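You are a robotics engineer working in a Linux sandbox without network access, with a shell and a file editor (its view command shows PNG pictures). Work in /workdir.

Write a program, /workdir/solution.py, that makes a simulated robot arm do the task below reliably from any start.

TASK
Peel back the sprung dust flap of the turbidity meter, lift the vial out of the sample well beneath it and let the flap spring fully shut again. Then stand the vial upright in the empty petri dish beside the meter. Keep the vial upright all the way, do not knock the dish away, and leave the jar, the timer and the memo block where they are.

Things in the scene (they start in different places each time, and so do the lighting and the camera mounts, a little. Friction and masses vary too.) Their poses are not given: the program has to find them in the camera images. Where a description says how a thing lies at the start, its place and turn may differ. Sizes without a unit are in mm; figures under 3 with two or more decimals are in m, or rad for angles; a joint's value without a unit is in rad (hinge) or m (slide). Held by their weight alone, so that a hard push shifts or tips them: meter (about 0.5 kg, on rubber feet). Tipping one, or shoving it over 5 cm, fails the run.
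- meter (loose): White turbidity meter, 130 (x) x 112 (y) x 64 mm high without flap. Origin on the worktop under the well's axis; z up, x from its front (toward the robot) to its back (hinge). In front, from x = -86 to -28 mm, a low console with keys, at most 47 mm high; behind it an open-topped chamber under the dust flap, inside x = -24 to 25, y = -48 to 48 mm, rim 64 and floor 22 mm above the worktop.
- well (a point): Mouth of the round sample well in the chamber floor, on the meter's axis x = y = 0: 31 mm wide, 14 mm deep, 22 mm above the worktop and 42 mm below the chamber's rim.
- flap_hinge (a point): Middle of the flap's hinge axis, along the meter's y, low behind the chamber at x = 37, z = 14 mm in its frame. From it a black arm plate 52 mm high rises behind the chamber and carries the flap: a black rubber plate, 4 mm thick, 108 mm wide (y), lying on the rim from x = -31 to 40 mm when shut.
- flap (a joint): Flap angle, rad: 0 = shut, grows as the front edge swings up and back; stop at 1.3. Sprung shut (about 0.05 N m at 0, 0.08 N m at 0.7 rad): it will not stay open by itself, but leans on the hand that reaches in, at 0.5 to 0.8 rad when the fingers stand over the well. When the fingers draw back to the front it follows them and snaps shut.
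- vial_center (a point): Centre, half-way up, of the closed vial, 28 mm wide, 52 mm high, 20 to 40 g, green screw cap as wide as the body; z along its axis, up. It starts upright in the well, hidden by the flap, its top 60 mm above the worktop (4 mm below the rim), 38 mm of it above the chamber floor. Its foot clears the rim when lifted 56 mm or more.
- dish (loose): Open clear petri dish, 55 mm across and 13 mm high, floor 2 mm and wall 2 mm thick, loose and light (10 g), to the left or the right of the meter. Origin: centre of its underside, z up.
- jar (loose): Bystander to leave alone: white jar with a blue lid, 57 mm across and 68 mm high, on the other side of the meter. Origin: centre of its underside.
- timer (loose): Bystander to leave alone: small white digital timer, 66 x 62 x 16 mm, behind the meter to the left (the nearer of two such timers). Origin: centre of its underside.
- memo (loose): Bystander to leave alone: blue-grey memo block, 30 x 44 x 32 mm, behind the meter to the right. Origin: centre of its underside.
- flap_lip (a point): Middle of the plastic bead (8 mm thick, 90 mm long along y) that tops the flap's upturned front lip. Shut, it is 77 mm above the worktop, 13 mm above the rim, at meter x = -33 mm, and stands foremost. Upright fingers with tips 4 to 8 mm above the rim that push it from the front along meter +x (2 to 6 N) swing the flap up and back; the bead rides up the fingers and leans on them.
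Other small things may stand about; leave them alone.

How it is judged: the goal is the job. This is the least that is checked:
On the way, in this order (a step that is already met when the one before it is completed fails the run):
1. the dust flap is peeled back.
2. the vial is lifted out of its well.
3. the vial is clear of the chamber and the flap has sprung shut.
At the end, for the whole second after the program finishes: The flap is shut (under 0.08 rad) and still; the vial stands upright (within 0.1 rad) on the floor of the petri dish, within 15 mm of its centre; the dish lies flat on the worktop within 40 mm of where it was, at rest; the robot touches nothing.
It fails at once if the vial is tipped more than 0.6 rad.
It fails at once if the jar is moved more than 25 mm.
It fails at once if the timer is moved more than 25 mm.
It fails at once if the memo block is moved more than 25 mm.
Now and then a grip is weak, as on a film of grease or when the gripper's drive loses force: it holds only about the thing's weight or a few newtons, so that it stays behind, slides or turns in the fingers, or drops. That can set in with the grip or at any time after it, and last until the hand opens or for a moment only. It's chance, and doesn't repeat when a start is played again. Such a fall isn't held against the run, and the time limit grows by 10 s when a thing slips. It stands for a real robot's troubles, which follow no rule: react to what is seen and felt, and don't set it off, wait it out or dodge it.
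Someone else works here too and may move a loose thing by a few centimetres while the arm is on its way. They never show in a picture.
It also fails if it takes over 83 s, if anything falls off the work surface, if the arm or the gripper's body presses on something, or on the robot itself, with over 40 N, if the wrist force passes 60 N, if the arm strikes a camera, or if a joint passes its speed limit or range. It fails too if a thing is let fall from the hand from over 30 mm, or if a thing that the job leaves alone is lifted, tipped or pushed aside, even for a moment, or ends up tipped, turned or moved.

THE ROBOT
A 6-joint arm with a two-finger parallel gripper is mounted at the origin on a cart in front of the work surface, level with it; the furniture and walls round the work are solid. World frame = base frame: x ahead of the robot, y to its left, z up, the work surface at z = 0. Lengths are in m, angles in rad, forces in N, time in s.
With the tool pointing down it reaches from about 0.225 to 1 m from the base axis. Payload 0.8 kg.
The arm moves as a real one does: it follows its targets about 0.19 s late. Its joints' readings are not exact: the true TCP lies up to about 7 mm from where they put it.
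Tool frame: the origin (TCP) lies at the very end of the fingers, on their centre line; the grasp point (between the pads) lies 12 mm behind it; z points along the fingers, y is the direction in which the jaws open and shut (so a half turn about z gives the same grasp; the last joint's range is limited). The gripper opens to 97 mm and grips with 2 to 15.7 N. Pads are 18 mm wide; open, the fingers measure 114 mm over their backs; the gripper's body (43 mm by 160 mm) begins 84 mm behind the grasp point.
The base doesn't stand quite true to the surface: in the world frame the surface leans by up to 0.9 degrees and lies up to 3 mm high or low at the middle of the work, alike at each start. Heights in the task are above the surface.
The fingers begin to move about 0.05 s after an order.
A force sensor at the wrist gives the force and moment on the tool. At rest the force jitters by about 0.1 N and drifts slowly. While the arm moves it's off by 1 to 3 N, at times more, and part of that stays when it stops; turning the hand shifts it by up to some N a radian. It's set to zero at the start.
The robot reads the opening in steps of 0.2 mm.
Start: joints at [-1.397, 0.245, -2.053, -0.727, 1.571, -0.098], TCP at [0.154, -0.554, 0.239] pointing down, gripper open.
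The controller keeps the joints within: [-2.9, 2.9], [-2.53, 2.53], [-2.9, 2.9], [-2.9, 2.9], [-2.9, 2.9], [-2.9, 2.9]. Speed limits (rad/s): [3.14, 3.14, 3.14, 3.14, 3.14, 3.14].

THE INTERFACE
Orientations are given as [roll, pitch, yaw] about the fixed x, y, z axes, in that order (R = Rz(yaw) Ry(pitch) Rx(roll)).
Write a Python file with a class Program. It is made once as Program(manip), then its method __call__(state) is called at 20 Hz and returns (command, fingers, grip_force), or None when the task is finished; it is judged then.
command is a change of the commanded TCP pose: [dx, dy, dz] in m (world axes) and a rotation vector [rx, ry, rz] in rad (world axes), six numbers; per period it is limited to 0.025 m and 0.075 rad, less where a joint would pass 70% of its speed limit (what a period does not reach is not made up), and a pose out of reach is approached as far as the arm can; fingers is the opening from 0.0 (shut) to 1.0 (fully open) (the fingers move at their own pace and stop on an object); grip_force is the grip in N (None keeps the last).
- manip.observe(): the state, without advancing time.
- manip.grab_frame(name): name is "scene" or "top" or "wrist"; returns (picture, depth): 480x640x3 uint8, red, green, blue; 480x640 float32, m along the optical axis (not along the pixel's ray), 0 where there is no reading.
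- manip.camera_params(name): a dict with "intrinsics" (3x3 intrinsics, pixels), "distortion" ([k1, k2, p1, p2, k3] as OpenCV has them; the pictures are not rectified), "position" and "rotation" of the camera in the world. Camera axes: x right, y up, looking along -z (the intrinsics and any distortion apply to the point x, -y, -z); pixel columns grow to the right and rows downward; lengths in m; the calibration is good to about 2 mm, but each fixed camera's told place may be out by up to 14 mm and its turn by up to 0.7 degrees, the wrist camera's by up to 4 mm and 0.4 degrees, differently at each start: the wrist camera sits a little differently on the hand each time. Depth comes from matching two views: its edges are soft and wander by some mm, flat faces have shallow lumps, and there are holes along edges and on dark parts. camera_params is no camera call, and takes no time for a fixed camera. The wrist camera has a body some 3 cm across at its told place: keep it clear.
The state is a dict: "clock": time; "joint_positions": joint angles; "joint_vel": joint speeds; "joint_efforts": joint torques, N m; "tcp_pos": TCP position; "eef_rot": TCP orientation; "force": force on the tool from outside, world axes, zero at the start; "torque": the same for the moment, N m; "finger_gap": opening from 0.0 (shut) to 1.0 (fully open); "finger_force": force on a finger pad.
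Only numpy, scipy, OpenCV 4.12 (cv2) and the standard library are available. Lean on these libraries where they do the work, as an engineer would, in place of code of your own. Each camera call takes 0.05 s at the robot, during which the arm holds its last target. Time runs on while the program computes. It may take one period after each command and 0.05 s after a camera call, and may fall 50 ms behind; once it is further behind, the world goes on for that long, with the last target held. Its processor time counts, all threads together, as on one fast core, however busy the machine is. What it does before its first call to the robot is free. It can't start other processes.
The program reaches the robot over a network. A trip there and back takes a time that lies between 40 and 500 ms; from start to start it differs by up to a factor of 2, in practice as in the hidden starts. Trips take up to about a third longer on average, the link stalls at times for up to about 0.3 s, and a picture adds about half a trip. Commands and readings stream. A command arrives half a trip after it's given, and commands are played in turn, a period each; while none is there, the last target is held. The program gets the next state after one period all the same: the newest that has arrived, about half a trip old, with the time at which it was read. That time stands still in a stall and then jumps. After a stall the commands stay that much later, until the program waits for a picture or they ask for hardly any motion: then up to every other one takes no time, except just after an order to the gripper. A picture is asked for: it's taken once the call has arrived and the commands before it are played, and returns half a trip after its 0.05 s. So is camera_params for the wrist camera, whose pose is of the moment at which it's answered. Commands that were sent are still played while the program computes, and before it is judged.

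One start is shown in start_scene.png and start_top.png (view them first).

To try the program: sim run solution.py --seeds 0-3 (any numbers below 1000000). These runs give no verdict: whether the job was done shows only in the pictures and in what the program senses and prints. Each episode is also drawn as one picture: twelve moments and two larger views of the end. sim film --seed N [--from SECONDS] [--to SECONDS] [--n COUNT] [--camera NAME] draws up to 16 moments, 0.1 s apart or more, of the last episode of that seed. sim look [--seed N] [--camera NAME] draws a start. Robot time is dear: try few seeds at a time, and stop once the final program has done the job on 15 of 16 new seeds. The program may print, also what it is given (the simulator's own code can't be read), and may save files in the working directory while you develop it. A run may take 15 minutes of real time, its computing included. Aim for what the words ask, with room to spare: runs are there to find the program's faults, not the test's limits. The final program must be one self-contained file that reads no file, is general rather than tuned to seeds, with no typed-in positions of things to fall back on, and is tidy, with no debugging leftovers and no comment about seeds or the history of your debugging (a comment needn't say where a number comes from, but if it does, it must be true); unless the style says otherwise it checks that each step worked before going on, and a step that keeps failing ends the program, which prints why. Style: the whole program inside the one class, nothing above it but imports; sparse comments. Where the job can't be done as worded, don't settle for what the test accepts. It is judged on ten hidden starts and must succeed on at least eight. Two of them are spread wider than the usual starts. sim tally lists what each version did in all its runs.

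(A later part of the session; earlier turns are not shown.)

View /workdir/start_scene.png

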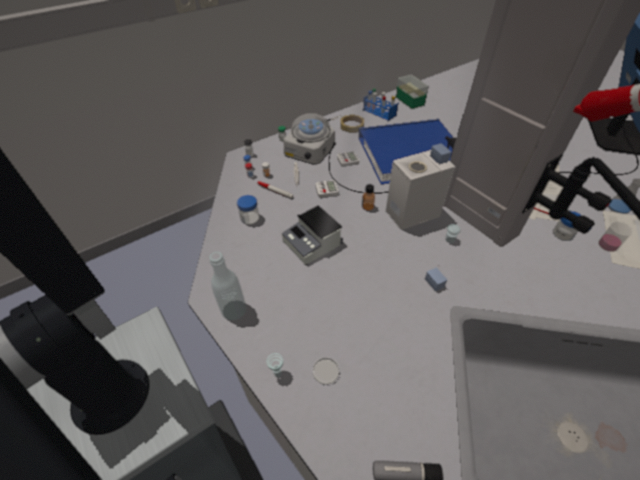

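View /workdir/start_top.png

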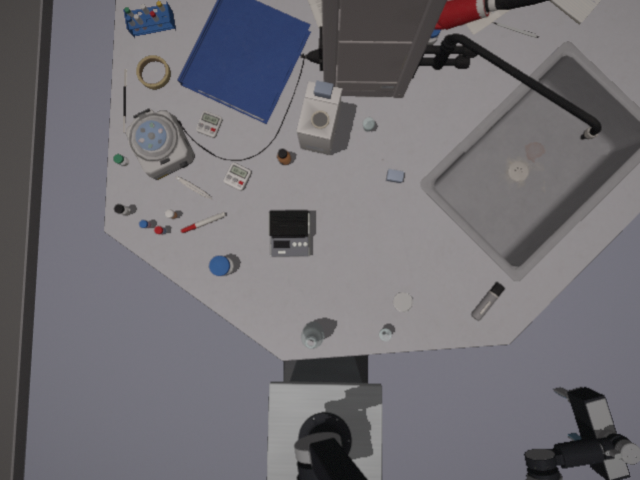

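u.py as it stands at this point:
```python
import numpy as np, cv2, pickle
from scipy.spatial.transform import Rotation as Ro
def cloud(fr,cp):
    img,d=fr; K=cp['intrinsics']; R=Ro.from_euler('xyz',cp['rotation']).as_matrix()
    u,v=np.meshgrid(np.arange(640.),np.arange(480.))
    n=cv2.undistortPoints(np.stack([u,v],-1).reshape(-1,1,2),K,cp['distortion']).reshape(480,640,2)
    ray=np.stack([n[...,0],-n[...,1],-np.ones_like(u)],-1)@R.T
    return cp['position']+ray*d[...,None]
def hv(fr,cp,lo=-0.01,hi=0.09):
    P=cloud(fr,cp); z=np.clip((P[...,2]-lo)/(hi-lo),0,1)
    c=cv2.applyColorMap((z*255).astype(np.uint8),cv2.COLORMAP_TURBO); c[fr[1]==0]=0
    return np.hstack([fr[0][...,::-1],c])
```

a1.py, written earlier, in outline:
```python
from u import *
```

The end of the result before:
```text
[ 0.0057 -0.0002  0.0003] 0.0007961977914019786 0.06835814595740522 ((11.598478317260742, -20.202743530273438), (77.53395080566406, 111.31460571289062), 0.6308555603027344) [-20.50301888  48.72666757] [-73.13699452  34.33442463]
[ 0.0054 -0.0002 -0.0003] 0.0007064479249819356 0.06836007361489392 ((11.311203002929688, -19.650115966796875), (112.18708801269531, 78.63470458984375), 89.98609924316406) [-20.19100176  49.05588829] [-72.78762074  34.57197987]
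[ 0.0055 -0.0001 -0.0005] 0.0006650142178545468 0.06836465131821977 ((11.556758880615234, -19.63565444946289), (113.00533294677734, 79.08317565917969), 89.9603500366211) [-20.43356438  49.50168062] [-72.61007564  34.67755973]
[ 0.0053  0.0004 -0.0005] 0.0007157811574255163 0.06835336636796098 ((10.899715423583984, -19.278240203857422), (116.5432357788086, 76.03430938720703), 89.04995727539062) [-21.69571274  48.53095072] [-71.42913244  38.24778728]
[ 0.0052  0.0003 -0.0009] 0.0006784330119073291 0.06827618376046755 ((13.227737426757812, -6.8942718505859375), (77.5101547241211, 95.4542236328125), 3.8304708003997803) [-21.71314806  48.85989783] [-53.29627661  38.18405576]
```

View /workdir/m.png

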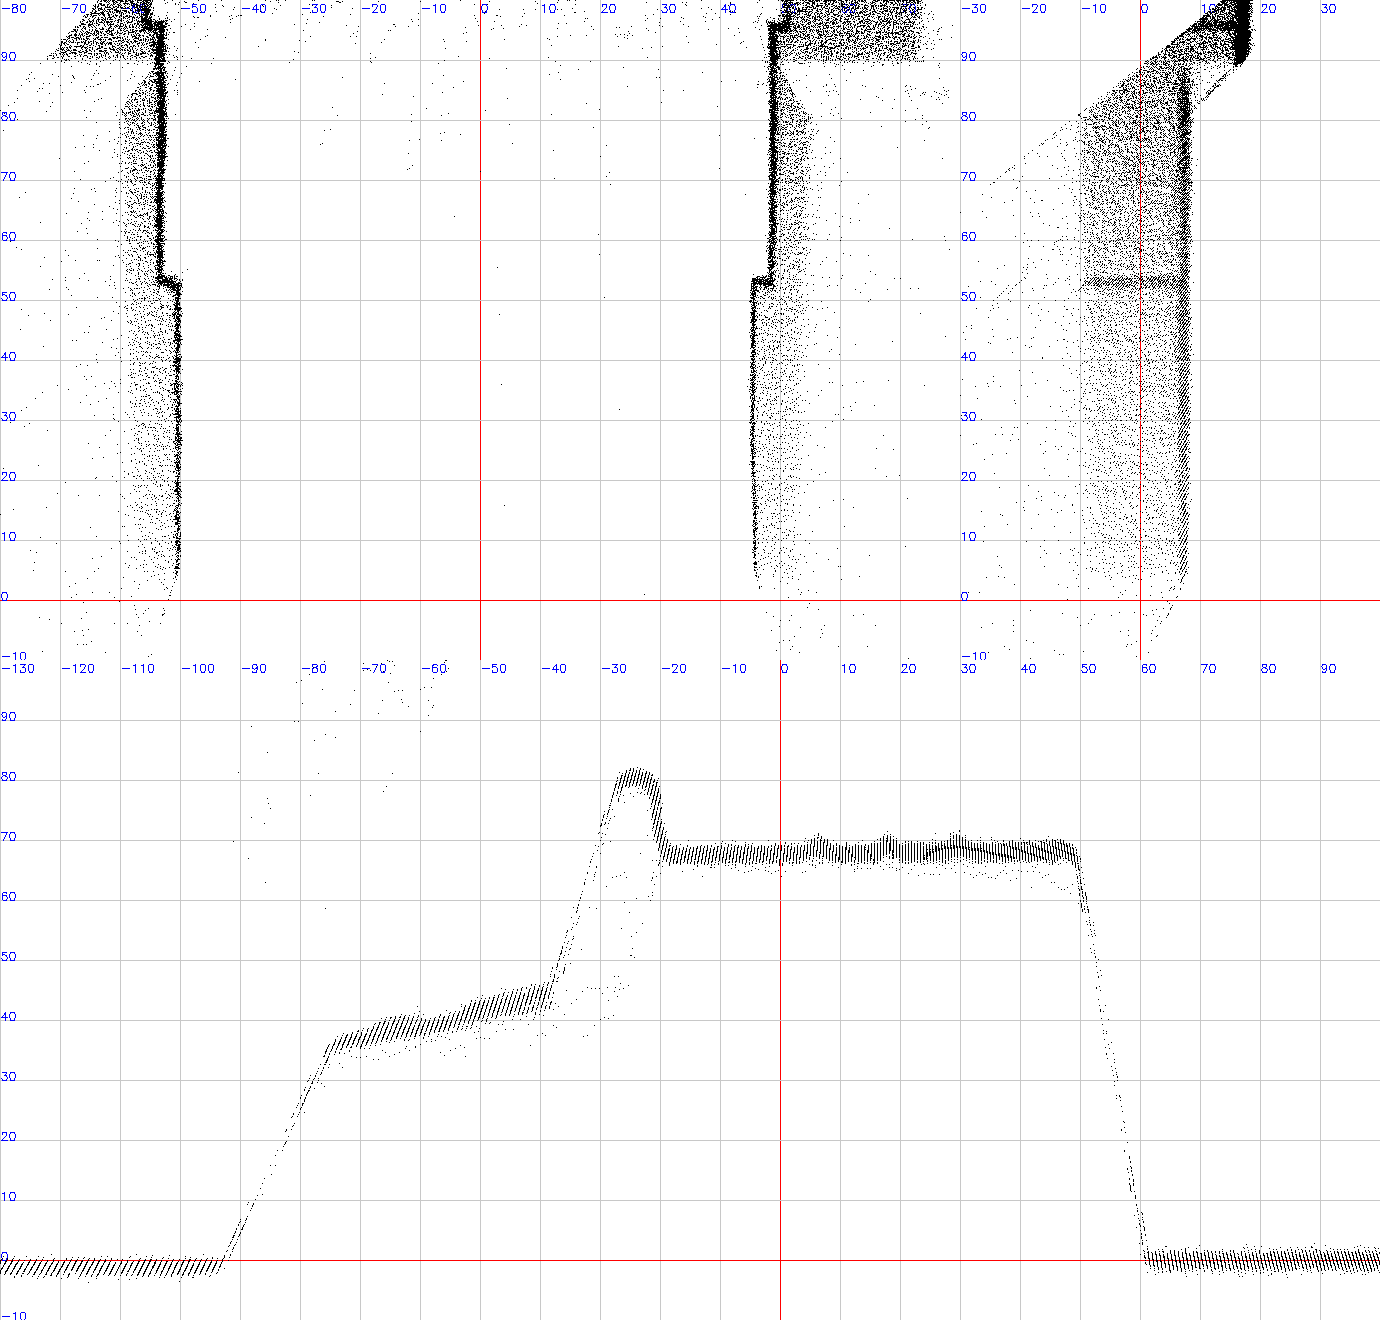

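```bash
cd /workdir; cat > solution.py <<'E'
from types import SimpleNamespace

import cv2
import numpy as np
from scipy.optimize import least_squares
from scipy.spatial.transform import Rotation


class Program:
    """Takes the vial from under the meter's flap and stands it in the petri dish."""

    class Failed(Exception):
        pass

    DT = 0.05
    UP = np.array([0.0, 0.0, 1.0])
    STROKE, PAD_HALF_WIDTH, PAD_LENGTH, GRIP = 0.097, 0.009, 0.050, 15.0
    RIM, FLAP_TOP, FLAP_BACK, FLAP_HALF_WIDTH, LIP_X = 0.064, 0.068, 0.040, 0.054, -0.033
    VIAL_RADIUS, VIAL_HALF = 0.014, 0.026
    DISH_RADIUS, DISH_FLOOR = 0.0265, 0.002
    LOOK_HEIGHT = 0.24

    def __init__(self, manip):
        self.manip = manip
        self.rays = {}
        self.opening = self.STROKE
        self.steps = self.run()

    def __call__(self, state):
        self.state = state
        try:
            step = next(self.steps, None)
        except self.Failed as why:
            print(f"Stopped: {why}")
            return None
        return None if step is None else (step, self.opening / self.STROKE, self.GRIP)

    # ---- the job

    def run(self):
        self.pos, self.rot = self.pose()
        self.calibrate()
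        meter = self.find_meter(self.fixed_view("top"))
        yield from self.move(self.on(meter, -0.06, 0, self.LOOK_HEIGHT), self.down(meter.yaw), 0.35)
        view = yield from self.look()
        meter = self.measure_meter(view, self.find_meter(view))
        dish = self.find_dish(view, meter.pos, 0.45)
        print(meter, dish)
        self.opening = 0.052
        yield from self.move(self.on(meter, -0.06, 0, 0.10), self.down(meter.yaw))
        view = yield from self.look()
        meter = self.measure_meter(view, meter)
        print(meter)
        yield from self.move(self.on(meter, -0.056, 0, 0.070), self.down(meter.yaw), 0.1)
        view = yield from self.look()
        meter = self.measure_meter(view, meter)
        print(meter)
        yield from self.move(self.on(meter, 0.002, 0, 0.070), speed=0.05)
        yield from self.look()
        yield from self.move(self.on(meter, 0.002, 0, 0.027), speed=0.05)
        yield from self.look()
        yield from self.fingers(0.0)
        print("gap", self.gap())
        yield from self.move(self.on(meter, 0.002, 0, 0.093), speed=0.06)
        yield from self.look()
        yield from self.move(self.on(meter, -0.06, 0, 0.093), speed=0.06)
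        yield from self.look()
        yield from self.move(self.pos + 0.03 * self.UP)
        yield from self.move(dish + 0.123 * self.UP)
        yield from self.move(dish + 0.05 * self.UP)
        view = yield from self.look()
        dish = self.find_dish(view, dish, 0.07)
        print(dish)
        yield from self.move(dish + 0.025 * self.UP, speed=0.05)
        yield from self.settle()
        yield from self.move(dish + 0.0185 * self.UP, speed=0.004)
        yield from self.settle()
        yield from self.fingers(0.05)
        yield from self.look()
        yield from self.move(dish + 0.10 * self.UP)
        yield from self.look()

    # ---- motion

    @staticmethod
    def down(yaw, pitch=0.0):
        return Rotation.from_euler("xyz", [np.pi, pitch, yaw])

    @staticmethod
    def on(meter, x, y, z):
        return meter.pos + Rotation.from_euler("z", meter.yaw).apply([x, y, z])

    def pose(self):
        return np.array(self.state["tcp_pos"]), Rotation.from_euler("xyz", self.state["eef_rot"])

    def gap(self):
        return self.state["finger_gap"] * self.STROKE

    def move(self, pos, rot=None, speed=0.2):
        rot = self.rot if rot is None else rot
        shift, turn = pos - self.pos, (rot * self.rot.inv()).as_rotvec()
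        length = np.linalg.norm(shift)
        duration = max(1.5 * length / speed, 1.5 * np.linalg.norm(turn) / 1.0, np.sqrt(6 * length / 1.0))
        t = np.linspace(0, 1, int(duration / self.DT) + 3)
        for share in np.diff(t * t * (3 - 2 * t)):
            self.pos = self.pos + share * shift
            self.rot = Rotation.from_rotvec(share * turn) * self.rot
            yield share * np.r_[shift, turn]

    def hold(self, seconds):
        for _ in range(round(seconds / self.DT)):
            yield np.zeros(6)

    def settle(self):
        for _ in range(40):
            yield np.zeros(6)
            if np.abs(self.state["joint_vel"]).max() < 0.008 and np.linalg.norm(self.pose()[0] - self.pos) < 0.003:
                return

    def fingers(self, opening):
        self.opening = opening
        yield from self.hold(1.5)

    # ---- cameras

    def unproject(self, name, params, depth):
        if name not in self.rays:
            pixels = np.dstack(np.meshgrid(np.arange(640.0), np.arange(480.0))).reshape(-1, 1, 2)
            xy = cv2.undistortPoints(pixels, params["intrinsics"], np.asarray(params["distortion"])).reshape(480, 640, 2)
            self.rays[name] = np.dstack([xy[..., 0], -xy[..., 1], -np.ones((480, 640))]).astype(np.float32)
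        return self.rays[name] * depth[..., None]

    def calibrate(self):
        """Finds the wrist camera's place on the hand from where it sees the open pads."""
        self.wrist = self.manip.camera_params("wrist")
        self.cam_rot = self.rot.inv() * Rotation.from_euler("xyz", self.wrist["rotation"])
        self.cam_pos = self.rot.inv().apply(self.wrist["position"] - self.pos)
        depth = self.manip.grab_frame("wrist")[1]
        x, y, z = (self.cam_rot.apply(self.unproject("wrist", self.wrist, depth)[depth > 0]) + self.cam_pos).T
        finger = (z > -0.045) & (z < -0.012) & (abs(x) < 0.016) & (abs(y) < 0.065)
        face = finger & (abs(x) < 0.003)
        left, right = np.median(y[face & (y > 0)]), np.median(y[face & (y < 0)])
        dy = (left + right) / 2
        out = abs(y - dy) - (left - right) / 2
        dx = np.median(x[finger & (out > 0.002) & (out < 0.006)]) - self.PAD_HALF_WIDTH
        ledge = (out > 0.001) & (out < 0.002) & (abs(x - dx) < 0.006) & (abs(z + self.PAD_LENGTH) < 0.008)
        dz = np.median(z[ledge]) + self.PAD_LENGTH
        print("cal", np.round([dx, dy, dz, left - right], 4), ledge.sum())
        self.cam_pos = self.cam_pos - [dx, dy, dz]

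    def fixed_view(self, name):
        params = self.manip.camera_params(name)
        picture, depth = self.manip.grab_frame(name)
        points = self.unproject(name, params, depth)[depth > 0]
        points = Rotation.from_euler("xyz", params["rotation"]).apply(points) + params["position"]
        return self.levelled(points, picture[depth > 0], params["position"])

    def look(self):
        yield from self.settle()
        picture, depth = self.manip.grab_frame("wrist")
        self.state = self.manip.observe()
        return self.wrist_view(picture, depth)

    def wrist_view(self, picture, depth):
        pos, rot = self.pose()
        tool = self.unproject("wrist", self.wrist, depth) @ self.cam_rot.as_matrix().T + self.cam_pos
        x, y, z = np.moveaxis(tool, 2, 0)
        hand = (abs(x) < 0.03) & (z < -0.07)
        hand |= (abs(x) < 0.012) & (z < 0.002) & (abs(abs(y) - self.gap() / 2 - 0.005) < 0.0075)
        keep = (depth > 0) & (cv2.dilate(hand.astype(np.uint8), np.ones((5, 5))) == 0)
        view = self.levelled(tool[keep] @ rot.as_matrix().T + pos, picture[keep], pos + rot.apply(self.cam_pos))
        view.tool = tool[keep]
        return view

    def levelled(self, points, colours, eye):
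        """A point cloud with each point's height above the worktop fitted in it."""
        sample = points[::23]
        sample = sample[(abs(sample[:, 2]) < 0.035) & (sample[:, 0] > 0.25) & (np.hypot(*sample[:, :2].T) < 0.9)]
        if len(sample) < 200:
            raise self.Failed("the worktop is not in view")
        basis = np.c_[sample[:, :2], np.ones(len(sample))]
        plane = np.array([0, 0, np.median(sample[:, 2])])
        for band in (0.012, 0.006, 0.003, 0.002):
            flat = abs(sample[:, 2] - basis @ plane) < band
            plane = np.linalg.lstsq(basis[flat], sample[flat, 2], rcond=None)[0]
        height = points[:, 2] - points[:, :2] @ plane[:2] - plane[2]
        return SimpleNamespace(points=points, colours=colours, height=height, plane=plane, eye=eye)

    @staticmethod
    def on_worktop(view, xy):
        return np.array([xy[0], xy[1], view.plane @ [xy[0], xy[1], 1]])

    @staticmethod
    def grid(xy, values, centre, reach, cell):
        """Mean value per cell (row = x, column = y), which cells were seen, and the place of cell (0, 0)."""
        n = 2 * int(reach / cell) + 1
        corner = np.asarray(centre[:2]) - n // 2 * cell
        index = np.rint((xy - corner) / cell).astype(int)
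        inside = ((index >= 0) & (index < n)).all(1)
        flat = index[inside] @ [n, 1]
        count = np.bincount(flat, minlength=n * n).reshape(n, n)
        total = np.bincount(flat, values[inside], n * n).reshape(n, n)
        return (total / np.maximum(count, 1)).astype(np.float32), (count > 0).astype(np.float32), corner

    # ---- finding things

    def find_meter(self, view):
        """Rough pose of the meter, by matching its shape to the height map."""
        cell = 0.004
        height, seen, corner = self.grid(view.points[:, :2], view.height, (0.55, 0), 0.5, cell)
        dark = self.grid(view.points[:, :2], view.colours.max(1) < 90, (0.55, 0), 0.5, cell)[0]
        layers = [seen * (abs(height - level) < band) - 0.5 * seen
                  for level, band in ((self.FLAP_TOP + 0.002, 0.012), (0.038, 0.014), (0, 0.012))]
        u, v = np.mgrid[-30:31, -30:31] * cell
        best = (-1, None, None)
        for yaw in np.arange(-1.2, 1.21, 0.08):
            x, y = u * np.cos(yaw) + v * np.sin(yaw), v * np.cos(yaw) - u * np.sin(yaw)
            flap = (abs(x - 0.003) < 0.035) & (abs(y) < 0.052)
            console = (abs(x + 0.063) < 0.02) & (abs(y) < 0.052)
            outside = np.maximum(abs(x + 0.022) - 0.065, abs(y) - 0.056)
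            around = (outside > 0.006) & (outside < 0.02)
            score = sum(cv2.filter2D(layer, -1, (part / part.sum()).astype(np.float32))
                        for layer, part in zip(layers + [dark - 0.5 * seen], (flap, console, around, flap)))
            peak = np.unravel_index(score.argmax(), score.shape)
            best = max(best, (score[peak], yaw, corner + cell * np.array(peak)), key=lambda b: b[0])
        print("meter score", best)
        if best[0] < 1.0:
            return None
        return SimpleNamespace(pos=self.on_worktop(view, best[2]), yaw=best[1])

    def measure_meter(self, view, meter):
        """Exact pose from the shut flap's edges and bead; None if no shut flap lies near the given pose."""
        near = (abs(view.height - 0.074) < 0.011) & (np.hypot(*(view.points - meter.pos)[:, :2].T) < 0.095)
        points, height = view.points[near], view.height[near]
        for _ in range(3):
            x, y, _ = Rotation.from_euler("z", -meter.yaw).apply(points - meter.pos).T
            plate, bead = abs(height - self.FLAP_TOP) < 0.003, height > 0.078
            rows = np.linspace(-0.032, 0.032, 9)
            strips = [abs(y - row) < 0.004 for row in rows]
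            middle = plate & (abs(x - 0.008) < 0.02)
            if middle.sum() < 300 or any((s & plate).sum() < 30 or (s & bead).sum() < 3 for s in strips):
                return None
            back = np.array([np.percentile(x[s & plate], 99.3) for s in strips]) - self.FLAP_BACK
            lip = np.array([np.median(x[s & bead]) for s in strips]) - self.LIP_X
            right, left = np.percentile(y[middle], [0.5, 99.5])
            slope, dx = np.polyfit(rows, (back + lip) / 2, 1)
            xy = self.on(meter, dx, (left + right) / 2, 0)
            meter = SimpleNamespace(pos=self.on_worktop(view, xy), yaw=meter.yaw - np.arctan(slope))
        print("  meter fit", np.round([np.mean(back - lip), left - right], 4))
        fits = abs(np.mean(back - lip)) < 0.004 and abs(left - right - 2 * self.FLAP_HALF_WIDTH) < 0.006
        return meter if fits else None

    def find_dish(self, view, centre, reach):
        """Centre of the low ring of the dish's size within reach of centre, or None."""
        cell = 0.002
        low = (view.height < 0.03) | (np.hypot(*view.tool[:, :2].T) > 0.03)
        xy, height = view.points[low, :2], view.height[low]
        raised, seen, corner = self.grid(xy, np.clip(abs(height) / 0.005, 0, 1), centre, reach + 0.04, cell)
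        radius = np.hypot(*np.mgrid[-20:21, -20:21]) * cell

        def mean_over(part):
            kernel = (part / part.sum()).astype(np.float32)
            share = cv2.filter2D(seen, -1, kernel, borderType=cv2.BORDER_CONSTANT)
            return cv2.filter2D(raised, -1, kernel, borderType=cv2.BORDER_CONSTANT) / np.maximum(share, 1e-3), share

        ring, ring_seen = mean_over(abs(radius - self.DISH_RADIUS) < 0.0015)
        inner, inner_seen = mean_over(radius < 0.021)
        outer, _ = mean_over(abs(radius - 0.036) < 0.003)
        score = (ring - np.maximum(inner, outer)) * (ring_seen > 0.45) * (inner_seen > 0.25)
        peak = np.unravel_index(score.argmax(), score.shape)
        guess = corner + cell * np.array(peak)
        wall = xy[(abs(np.hypot(*(xy - guess).T) - self.DISH_RADIUS) < 0.006) & (height > 0.004) & (height < 0.016)]
        print("dish score", score[peak], ring[peak], inner[peak], outer[peak], ring_seen[peak], len(wall))
        if score[peak] < 0.2 or len(wall) < 30:
            return None
        fit = least_squares(lambda c: np.hypot(*(wall - c).T) - self.DISH_RADIUS, guess, loss="soft_l1", f_scale=0.001)
        return self.on_worktop(view, fit.x)
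E
cat > wrap.txt <<'E'

import pickle, os, time as _t
_P = Program
class Program(_P):
    def __init__(s, m):
        s._rec = []; s._log = []; s._f = 'd/r%03d.pkl' % len([f for f in os.listdir('d') if f[0]=='r']); open(s._f,'wb').close(); print(s._f)
        class M:
            def observe(_): return m.observe()
            def camera_params(_, n):
                r = m.camera_params(n); s._rec.append(('cp', n, r)); return r
            def grab_frame(_, n):
                r = m.grab_frame(n); s._rec.append(('fr', n, r, m.observe())); return r
        super().__init__(M())
    def __call__(s, st):
        r = None
        try:
            r = super().__call__(st)
            s._log.append((dict(st), s.pos.copy(), s.opening))
            return r
        finally:
            if r is None: pickle.dump((s._rec, s._log), open(s._f, 'wb'))
E
cat > go.sh <<'E'
cat solution.py wrap.txt $2 > dev.py; sim run dev.py --seeds $1
E
sh go.sh 1
```

```text
seed 1: ran (32.94 s, 0.97 s of it while the program computed)
  peaks (forces smoothed over 0.04 s; joint_speed as a share of its limit): {'wrist_N': 11.16, 'joint_speed': 0.27}
  printed:
    d/r000.pkl
    cal [-0.0016 -0.0024 -0.003   0.096 ] 153
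    meter score (np.float32(1.7446084), np.float64(0.24000000000000132), array([0.59 , 0.148]))
    meter score (np.float32(1.9401159), np.float64(0.24000000000000132), array([0.598, 0.124]))
      meter fit [-0.0012  0.1068]
    dish score 0.54197955 0.8412346 0.2992551 0.13404469 0.975 477
    namespace(pos=array([ 0.6006537 ,  0.12474197, -0.00270648]), yaw=np.float64(0.256100950456983)) [ 0.57236507  0.25119826 -0.00287253]
      meter fit [-0.001   0.1063]
    namespace(pos=array([ 0.60126806,  0.12457528, -0.0035353 ]), yaw=np.float64(0.24935207447562682))
      meter fit [-0.0006  0.106 ]
    namespace(pos=array([ 0.60146373,  0.12460739, -0.00353375]), yaw=np.float64(0.25593662224298896))
    gap 0.02501145401822701
    dish score 0.47254997 0.77090544 0.29835546 0.10660843 0.6333334 756
    [ 0.57284645  0.25106954 -0.00414468]
seed 1 drawn, picture: /workdir/pics/film_3_1.png
1 run
```

View /workdir/pics/film_3_1.png

```bash
cd /workdir; cat > show.py <<'E'
import sys
from u import *
rec,log=pickle.load(open('d/r%03d.pkl'%int(sys.argv[1]),'rb'))
ims=[]
for r in rec:
    if r[0]=='fr' and r[1]=='wrist':
        im=r[2][0][...,::-1].copy(); cv2.putText(im,'%.1f'%r[3]['clock'],(5,25),0,.8,(0,255,255),2); ims.append(im)
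a,b=int(sys.argv[2]),int(sys.argv[3]); ims=ims[a:b]
while len(ims)%3: ims.append(ims[0]*0)
cv2.imwrite('m.png',np.vstack([np.hstack(ims[i:i+3]) for i in range(0,len(ims),3)]))
E
cat > lg.py <<'E'
import sys
from u import *
np.set_printoptions(suppress=True,linewidth=200)
rec,log=pickle.load(open('d/r%03d.pkl'%int(sys.argv[1]),'rb'))
for st,p,o in log[::int(sys.argv[4])]:
    if float(sys.argv[2])<st['clock']<float(sys.argv[3]): print('%.2f'%st['clock'],(st['tcp_pos']*1e3).round(1),((p-st['tcp_pos'])*1e3).round(1),st['force'].round(1),'gap %.1f ff %.1f o %.0f'%(st['finger_gap']*97,st['finger_force'],o*1e3))
E
python3 show.py 0 3 12; python3 lg.py 0 9 33 4
```

View /workdir/m.png

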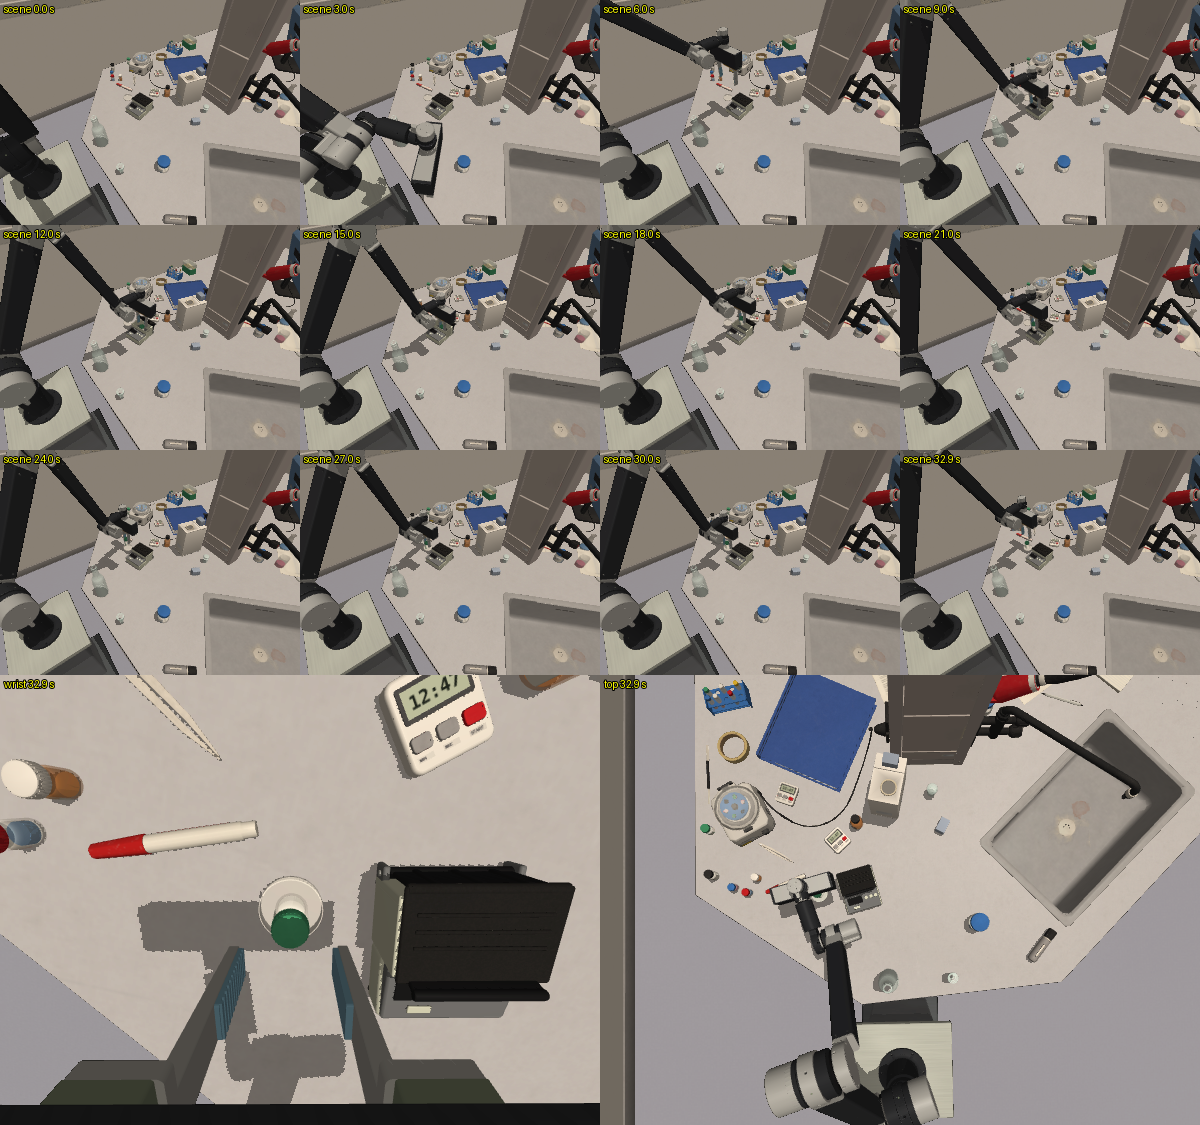

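```text
9.18 [545.9 109.3  66.8] [ 1.2  1.5 -0.4] [0.8 3.2 0.1] gap 51.9 ff 0.0 o 52
9.72 [546.  109.3  66.9] [ 3.9  2.2 -0.4] [0.7 3.3 0.1] gap 51.9 ff 0.0 o 52
9.92 [547.2 109.4  66.9] [ 8.6  3.6 -0.4] [ 0.2  3.3 -0.1] gap 51.9 ff 0.0 o 52
10.12 [550.4 110.8  67.5] [13.4  4.2 -1. ] [0.6 3.1 0.4] gap 51.9 ff 0.0 o 52
10.32 [555.5 112.4  67.3] [17.3  5.  -0.9] [1.1 2.8 0.1] gap 51.9 ff 0.0 o 52
10.53 [563.1 114.4  67. ] [19.1  5.3 -0.6] [-1.7  2.6  1.1] gap 51.9 ff 1.1 o 52
10.72 [572.1 116.6  67.3] [18.7  5.3 -0.9] [-1.   2.9  0.7] gap 51.9 ff 0.7 o 52
10.93 [581.3 118.9  67.3] [16.5  4.8 -0.8] [-0.3  3.1  0.8] gap 51.9 ff 0.6 o 52
11.12 [589.9 121.2  67.3] [12.4  3.6 -0.8] [-0.4  3.2  0.3] gap 51.9 ff 0.5 o 52
11.32 [597.  123.   67.3] [ 6.4  2.1 -0.9] [-1.   3.7  1.6] gap 51.9 ff 0.8 o 52
11.53 [601.7 124.2  67.4] [ 1.7  0.9 -0.9] [-0.6  2.7  1.2] gap 51.9 ff 0.7 o 52
11.72 [603.3 124.6  67.3] [ 0.1  0.5 -1. ] [-0.8  2.8  1.4] gap 51.9 ff 0.7 o 52
12.28 [603.5 124.7  67.3] [-0.1  0.4 -4.7] [-0.8  2.8  1.3] gap 51.9 ff 0.7 o 52
12.46 [603.4 124.7  66.9] [  0.    0.5 -11.6] [-0.9  2.9  1.7] gap 51.9 ff 0.7 o 52
12.67 [603.5 124.7  63.4] [ -0.1   0.4 -17.2] [-0.6  3.1  2.2] gap 51.9 ff 0.7 o 52
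12.87 [604.2 124.8  57. ] [ -0.8   0.4 -20.2] [-0.2  3.1  1.2] gap 51.9 ff 0.6 o 52
13.07 [604.8 124.8  48.6] [ -1.4   0.3 -19.7] [-0.6  3.2  1.5] gap 51.9 ff 0.6 o 52
13.27 [605.1 124.9  39.5] [ -1.7   0.3 -15.4] [0.1 3.8 1.4] gap 51.9 ff 0.6 o 52
13.47 [605.2 124.9  31.5] [-1.8  0.3 -8.1] [-0.8  2.7  1.6] gap 51.9 ff 0.6 o 52
13.68 [603.8 124.7  25.7] [-0.4  0.4 -2.2] [-0.5  2.8  1.3] gap 51.9 ff 0.6 o 52
14.22 [603.5 124.7  24.3] [-0.1  0.4 -0.9] [-0.5  3.2  1.1] gap 51.9 ff 0.6 o 0
14.41 [603.5 124.7  24.3] [-0.1  0.4 -0.8] [-0.4  3.9  0.4] gap 51.5 ff 0.5 o 0
14.61 [603.4 124.7  24. ] [-0.   0.4 -0.5] [-0.4  5.1  0.1] gap 26.3 ff 0.6 o 0
14.81 [603.4 124.5  24. ] [-0.   0.6 -0.5] [-0.2  3.2 -0.1] gap 25.0 ff 15.7 o 0
15.00 [603.4 124.5  24. ] [-0.   0.6 -0.5] [-0.2  3.3 -0. ] gap 25.0 ff 15.7 o 0
15.21 [603.4 124.5  24. ] [-0.   0.6 -0.5] [-0.3  3.2 -0. ] gap 25.0 ff 15.7 o 0
15.42 [603.4 124.5  24. ] [-0.   0.6 -0.5] [-0.2  3.2  0. ] gap 25.0 ff 15.7 o 0
15.61 [603.4 124.5  24. ] [-0.   0.6 -0.5] [-0.2  3.3  0. ] gap 25.0 ff 15.7 o 0
15.80 [603.4 124.5  24. ] [-0.   0.6  1.9] [-0.2  3.3 -0.1] gap 25.0 ff 15.7 o 0
16.01 [603.4 124.5  24. ] [-0.   0.6  8.2] [-0.3  3.2 -0. ] gap 25.0 ff 15.7 o 0
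16.21 [603.3 124.5  23.9] [ 0.1  0.6 17.5] [0.7 3.3 2.8] gap 25.0 ff 15.8 o 0
16.42 [602.4 124.7  29.2] [ 1.   0.5 23. ] [ 0.4  3.8 -1.5] gap 25.0 ff 15.3 o 0
16.61 [602.6 124.6  39.9] [ 0.8  0.5 23.6] [ 0.3  2.9 -1.3] gap 25.0 ff 15.3 o 0
16.79 [602.5 124.6  50.1] [ 0.9  0.5 23.9] [-0.1  3.2 -1.2] gap 25.0 ff 15.3 o 0
17.00 [601.7 124.5  61.4] [ 1.7  0.6 21.2] [ 0.1  3.2 -0.5] gap 25.0 ff 14.9 o 0
17.22 [600.6 124.4  72.2] [ 2.8  0.7 15.9] [-0.2  3.4 -1.8] gap 25.0 ff 15.1 o 0
17.41 [602.5 124.6  81.5] [0.9 0.5 8. ] [-0.3  2.7 -1.2] gap 25.0 ff 15.0 o 0
17.61 [603.2 124.7  87.7] [0.2 0.4 1.8] [-0.6  3.4 -0.8] gap 25.0 ff 15.0 o 0
17.80 [603.3 124.7  89.9] [ 0.1  0.4 -0.4] [-0.2  3.5 -0.9] gap 25.0 ff 14.9 o 0
18.38 [603.4 124.8  90.2] [-2.4 -0.3 -0.7] [-0.1  3.3 -0.7] gap 25.0 ff 14.9 o 0
18.57 [603.5 124.8  90.3] [-8.9 -2.  -0.8] [-0.2  3.2 -0.9] gap 25.0 ff 14.9 o 0
18.77 [603.9 124.9  91.9] [-18.5  -4.5  -2.4] [-0.3  3.6 -0.8] gap 25.0 ff 14.9 o 0
18.98 [597.  124.1  91.5] [-22.2  -6.5  -2. ] [ 0.1  3.6 -0.7] gap 25.0 ff 15.0 o 0
19.17 [587.2 121.7  90.6] [-23.2  -6.9  -1.1] [-0.5  2.4 -0.5] gap 25.0 ff 15.0 o 0
19.38 [576.3 117.9  90.4] [-21.9  -5.6  -1. ] [ 0.2  2.7 -0.5] gap 25.0 ff 15.0 o 0
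19.56 [566.4 115.   90.3] [-19.3  -4.6  -0.9] [ 0.4  3.1 -0.9] gap 25.0 ff 15.0 o 0
19.78 [555.4 112.   90.3] [-11.8  -2.5  -0.8] [-0.5  2.2  2.2] gap 25.0 ff 15.0 o 0
19.96 [549.1 110.3  90.5] [-5.7 -0.9 -1. ] [ 0.6  3.6 -0.1] gap 25.0 ff 15.0 o 0
20.18 [544.3 109.1  90.3] [-0.9  0.3 -0.8] [ 0.6  3.5 -0.2] gap 25.0 ff 15.0 o 0
20.72 [543.5 109.   90.2] [-0.1  0.5  2.4] [ 0.7  3.2 -0.5] gap 25.0 ff 15.0 o 0
20.93 [543.5 109.   90.2] [-0.1  0.4 18.7] [ 0.7  3.2 -0.4] gap 25.0 ff 15.0 o 0
21.12 [542.9 108.9  93.8] [ 0.5  0.5 25.7] [ 0.6  3.7 -0.7] gap 25.0 ff 15.0 o 0
21.32 [539.9 108.6 106.3] [ 5.9 12.2 13.2] [-0.1  2.9 -0.8] gap 25.0 ff 15.0 o 0
21.52 [542.8 108.9 118.7] [ 8.7 40.1  1. ] [ 0.3  3.6 -0.4] gap 25.0 ff 15.0 o 0
21.71 [546.2 116.4 121.8] [12.6 68.5 -2. ] [0.2 2.9 0.7] gap 25.0 ff 15.0 o 0
21.92 [552.4 145.5 123.6] [13.5 74.3 -3.6] [-0.7  2.8  0.2] gap 25.0 ff 15.0 o 0
22.11 [558.5 180.  121.5] [12.5 64.6 -1.4] [ 1.4  4.3 -0.6] gap 25.0 ff 15.0 o 0
22.32 [565.6 216.3 120.9] [ 6.8 34.9 -1.7] [ 1.3  2.3 -0.3] gap 25.0 ff 15.0 o 0
22.52 [570.6 242.  120.8] [  1.7   9.2 -19.6] [0.6 3.3 0.1] gap 25.0 ff 15.0 o 0
22.73 [571.9 249.8 119.2] [  0.4   1.4 -46.4] [1.1 2.7 0.3] gap 25.0 ff 15.0 o 0
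22.91 [574.9 251.3 107.5] [ -2.5  -0.1 -56.8] [1.3 3.5 0. ] gap 25.0 ff 15.0 o 0
23.11 [575.2 251.4  80.8] [ -2.9  -0.2 -33.6] [-0.4  3.7 -2.1] gap 25.0 ff 15.0 o 0
23.32 [573.2 250.8  54.7] [-0.8  0.4 -7.6] [-0.3  3.6 -0.4] gap 25.0 ff 15.0 o 0
23.52 [572.7 250.8  48.6] [-0.4  0.4 -1.5] [ 0.8  3.5 -0.4] gap 25.0 ff 15.0 o 0
24.12 [572.5 250.7  48. ] [-0.1  0.5 -1.8] [ 0.7  3.4 -0.4] gap 25.0 ff 15.0 o 0
24.32 [572.5 250.7  47.9] [ 0.   0.5 -8.3] [ 0.6  3.3 -0.3] gap 25.0 ff 15.0 o 0
24.50 [572.6 250.7  47.2] [  0.1   0.4 -16.6] [ 1.1  3.4 -0.3] gap 25.0 ff 15.0 o 0
24.73 [572.7 250.8  41.1] [  0.1   0.3 -18.1] [ 1.1  3.8 -0.2] gap 25.0 ff 15.0 o 0
24.93 [572.5 250.7  32.2] [  0.3   0.4 -11.4] [ 0.8  3.5 -0.5] gap 25.0 ff 15.0 o 0
25.12 [572.3 250.6  24.5] [ 0.6  0.4 -3.6] [ 1.2  3.5 -0.1] gap 25.0 ff 15.0 o 0
25.32 [572.2 250.6  21.6] [ 0.7  0.5 -0.7] [ 0.8  3.5 -0. ] gap 25.0 ff 15.0 o 0
25.52 [572.3 250.6  21.5] [ 0.5  0.4 -0.8] [ 0.6  3.6 -0.3] gap 25.0 ff 15.0 o 0
25.71 [572.3 250.6  21.5] [ 0.5  0.4 -1. ] [ 0.9  3.6 -0.2] gap 25.0 ff 15.0 o 0
25.92 [572.3 250.6  21.3] [ 0.5  0.4 -1.4] [ 0.8  3.6 -0.2] gap 25.0 ff 15.0 o 0
26.12 [572.3 250.6  20.9] [ 0.6  0.4 -1.6] [ 0.8  3.5 -0.4] gap 25.0 ff 15.0 o 0
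26.32 [572.2 250.6  20.4] [ 0.6  0.5 -1.9] [ 0.9  3.5 -0.3] gap 25.0 ff 15.0 o 0
26.52 [572.2 250.6  19.8] [ 0.6  0.5 -2. ] [ 0.6  3.2 -0.4] gap 25.0 ff 15.0 o 0
26.72 [572.2 250.6  19.1] [ 0.7  0.5 -2.1] [ 0.5  3.4 -0.2] gap 25.0 ff 15.0 o 0
26.92 [572.1 250.6  18.3] [ 0.7  0.5 -2.1] [ 0.6  3.4 -0.1] gap 25.0 ff 15.0 o 0
27.12 [572.1 250.6  17.5] [ 0.7  0.5 -1.9] [ 0.6  3.1 -0.1] gap 25.0 ff 15.0 o 0
27.31 [572.5 250.7  17.1] [ 0.4  0.4 -2. ] [ 0.6  3.2 -0. ] gap 25.0 ff 15.0 o 0
27.52 [573.2 251.   17. ] [-0.3  0.1 -2.4] [-1.1  2.6  4. ] gap 25.0 ff 15.0 o 0
27.72 [573.4 251.1  17. ] [-0.6 -0.  -2.6] [-2.4  2.4  7.6] gap 25.0 ff 15.1 o 0
27.93 [573.6 251.2  16.9] [-0.8 -0.1 -2.6] [-3.   2.2  9.7] gap 25.0 ff 15.2 o 50
28.12 [573.7 251.2  16.9] [-0.9 -0.1 -2.6] [-3.2  2.1 10.5] gap 25.0 ff 15.2 o 50
28.32 [573.2 251.   15.3] [-0.3  0.1 -0.9] [ 0.7  3.1 -0.1] gap 40.1 ff 0.0 o 50
28.52 [573.  251.   14.9] [-0.2  0.1 -0.6] [0.8 3.1 0.3] gap 49.8 ff 0.0 o 50
28.71 [573.1 250.9  14.9] [-0.2  0.1 -0.6] [0.7 3.2 0. ] gap 50.0 ff 0.0 o 50
28.92 [572.9 250.9  14.8] [-0.1  0.2 -0.5] [0.7 3.3 0.1] gap 50.0 ff 0.0 o 50
29.12 [572.8 250.9  14.8] [-0.   0.2 -0.4] [0.9 3.5 0.1] gap 50.0 ff 0.0 o 50
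29.30 [572.8 250.9  14.8] [ 0.   0.2 -0.4] [0.8 3.4 0. ] gap 50.0 ff 0.0 o 50
29.86 [572.8 250.9  14.7] [0.  0.2 3.6] [0.9 3.5 0.2] gap 50.0 ff 0.0 o 50
30.06 [572.8 250.9  14.8] [ 0.   0.2 28.3] [0.8 3.4 0.1] gap 50.0 ff 0.0 o 50
30.26 [571.1 250.1  14.8] [ 1.7  1.  60. ] [ 0.5  3.5 -0.6] gap 50.0 ff 0.0 o 50
30.47 [572.5 250.2  40.9] [ 0.3  0.9 53.9] [ 1.4  2.7 -0.3] gap 50.0 ff 0.0 o 50
30.66 [571.5 249.8  70.5] [ 1.4  1.2 25.3] [0.3 3.6 0.4] gap 50.0 ff 0.0 o 50
30.87 [572.8 250.3  92.3] [0.1 0.8 3.5] [0.  2.7 0.5] gap 50.0 ff 0.0 o 50
31.05 [572.6 250.2  95.6] [0.2 0.8 0.2] [ 0.5  3.4 -0.1] gap 50.0 ff 0.0 o 50
```

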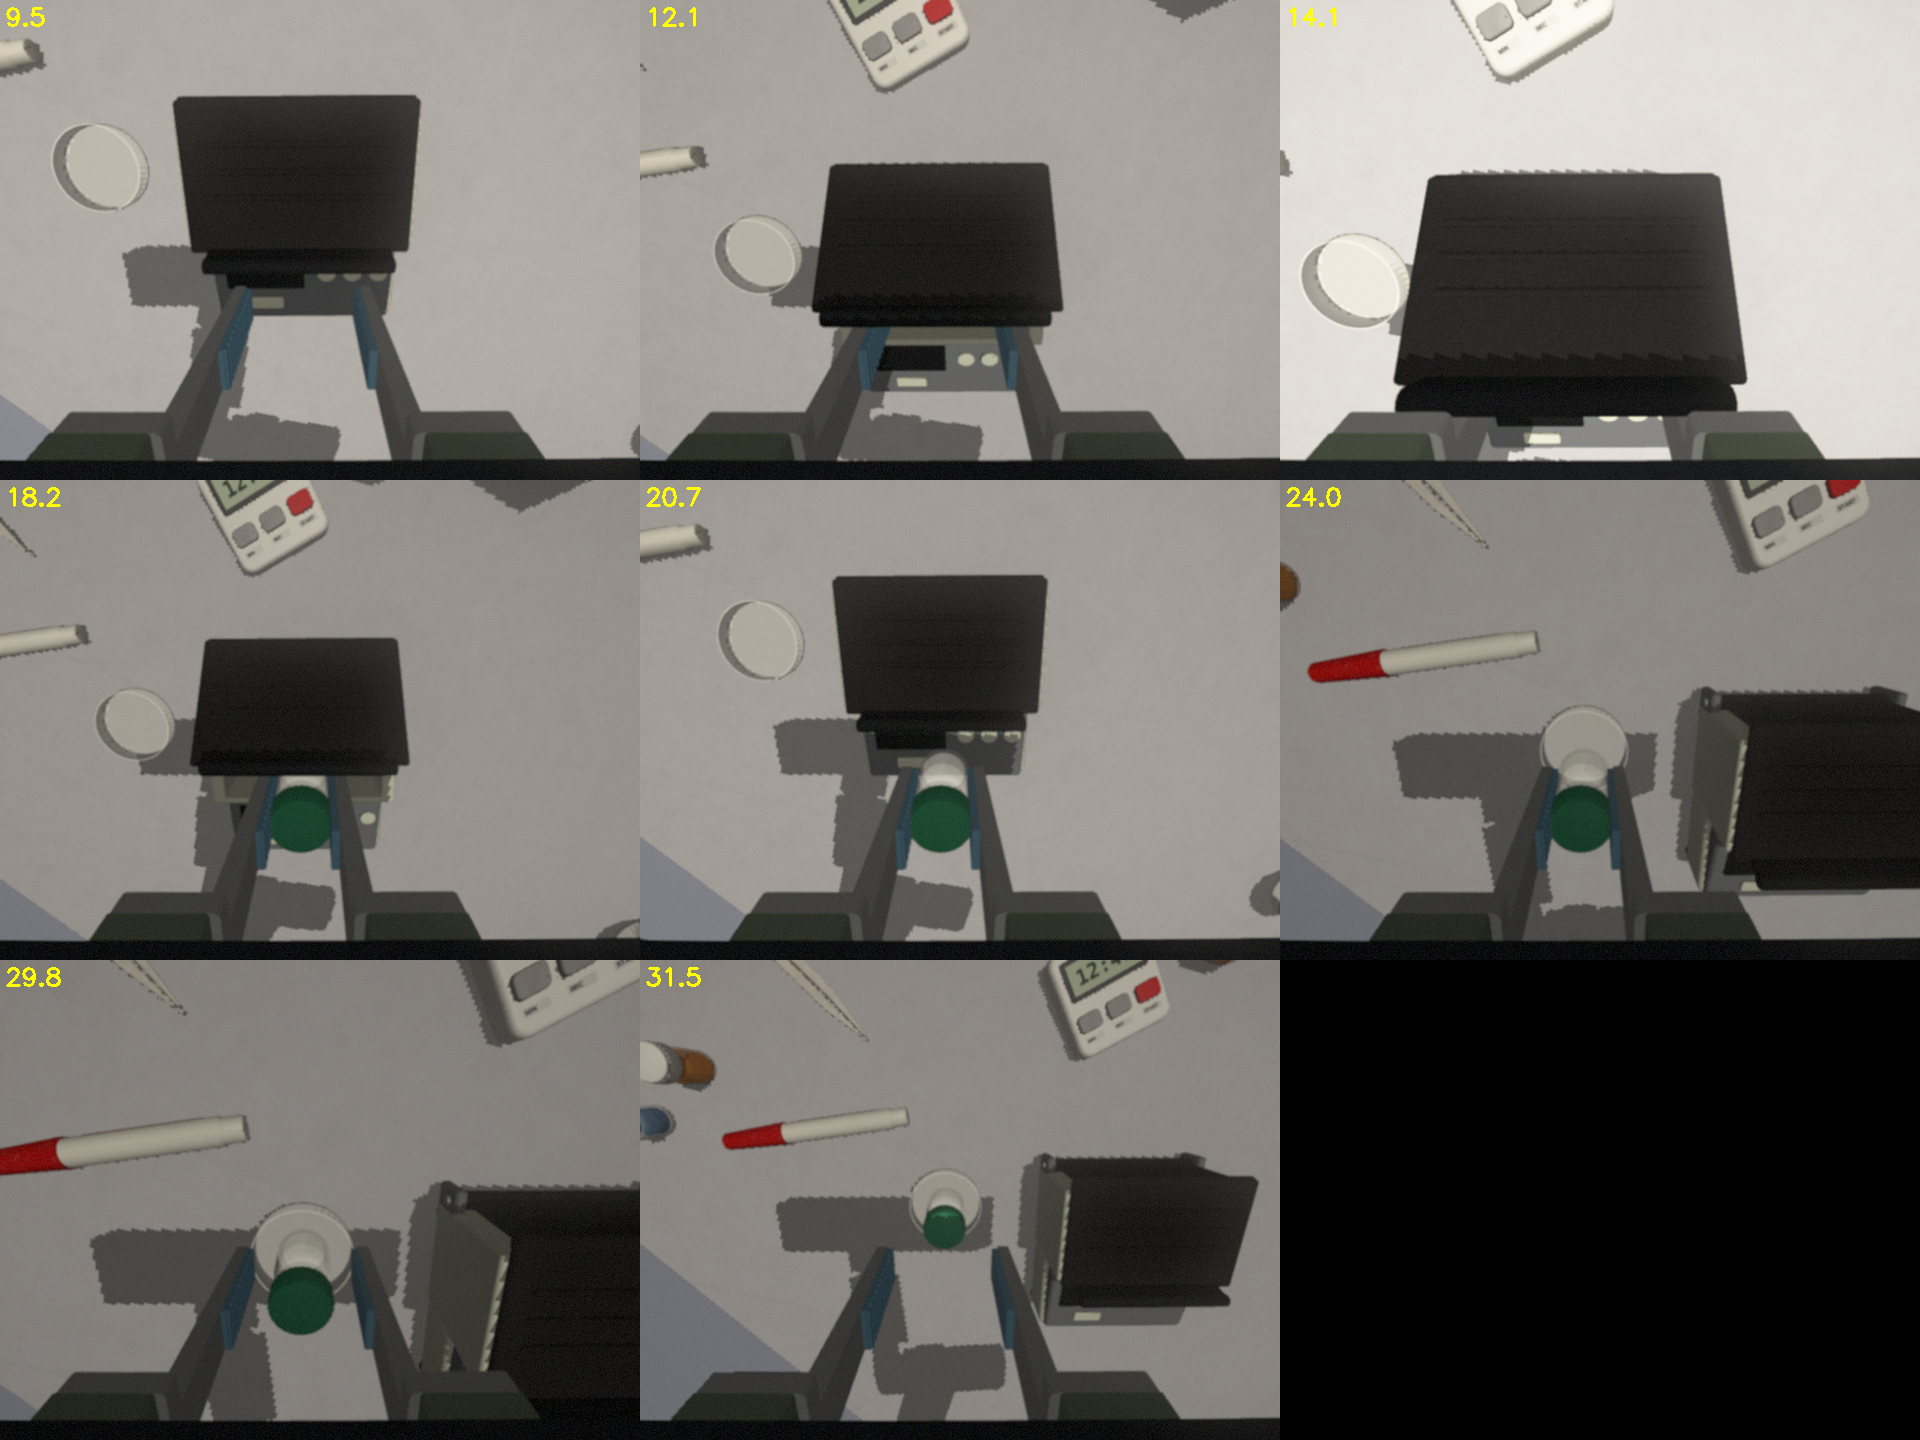

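```bash
cd /workdir; cat > a2.py <<'E'
from a1 import *
from solution import Program
rec,log=pickle.load(open('d/r000.pkl','rb'))
class M:
    def camera_params(s,n): return [r[2] for r in rec if r[0]=='cp' and r[1]==n][0]
    def grab_frame(s,n): return [r[2] for r in rec if r[0]=='fr' and r[1]==n][0]
P=Program(M()); P.state=log[0][0]; P.pos,P.rot=P.pose(); P.calibrate()
W=[r for r in rec if r[0]=='fr' and r[1]=='wrist']
ims=[]
for i in (6,7,8,9):
    P.state=W[i][3]; v=P.wrist_view(*W[i][2]); Q=v.tool*1e3; k=abs(Q[:,1])<7
    c=v.colours.astype(int); g=(c[:,1]>1.4*c[:,0])&(c[:,1]>1.15*c[:,2])&(c[:,1]>25)
    a=plot(Q[k,0],-Q[k,2],(-30,-40),(30,60)); b=plot(Q[k&g,0],-Q[k&g,2],(-30,-40),(30,60)); a[(b==0).all(2)]=(0,160,0); ims.append(a)
    print(g.sum(),np.percentile(c[g],[5,50,95],axis=0))
cv2.imwrite('m.png',np.hstack(ims))
v=P.fixed_view('top'); k=np.hypot(v.points[:,0]-.28,v.points[:,1]-.06)<.06; print(np.sort(v.height[k])[-20:],v.points[k&(v.height>.1)].mean(0))
E
python3 a2.py
```

View /workdir/m.png

```text
cal [-0.0016 -0.0024 -0.003   0.096 ] 153
2628 [[16. 51. 33.]
 [26. 65. 43.]
 [33. 71. 49.]]
2606 [[20. 56. 37.]
 [29. 71. 47.]
 [36. 77. 53.]]
2638 [[15. 47. 30.]
 [24. 60. 39.]
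 [31. 66. 45.]]
3465 [[13. 44. 28.]
 [23. 56. 37.]
 [31. 62. 43.]]
[0.17812857 0.17813847 0.17931388 0.18020965 0.18040421 0.18053201
 0.18148711 0.18160533 0.18184798 0.18278373 0.18359822 0.18421905
 0.18429485 0.18468631 0.18547022 0.18659836 0.18662222 0.18767438
 0.18912484 0.18960198] [0.29584408 0.05527119 0.12835872]
```

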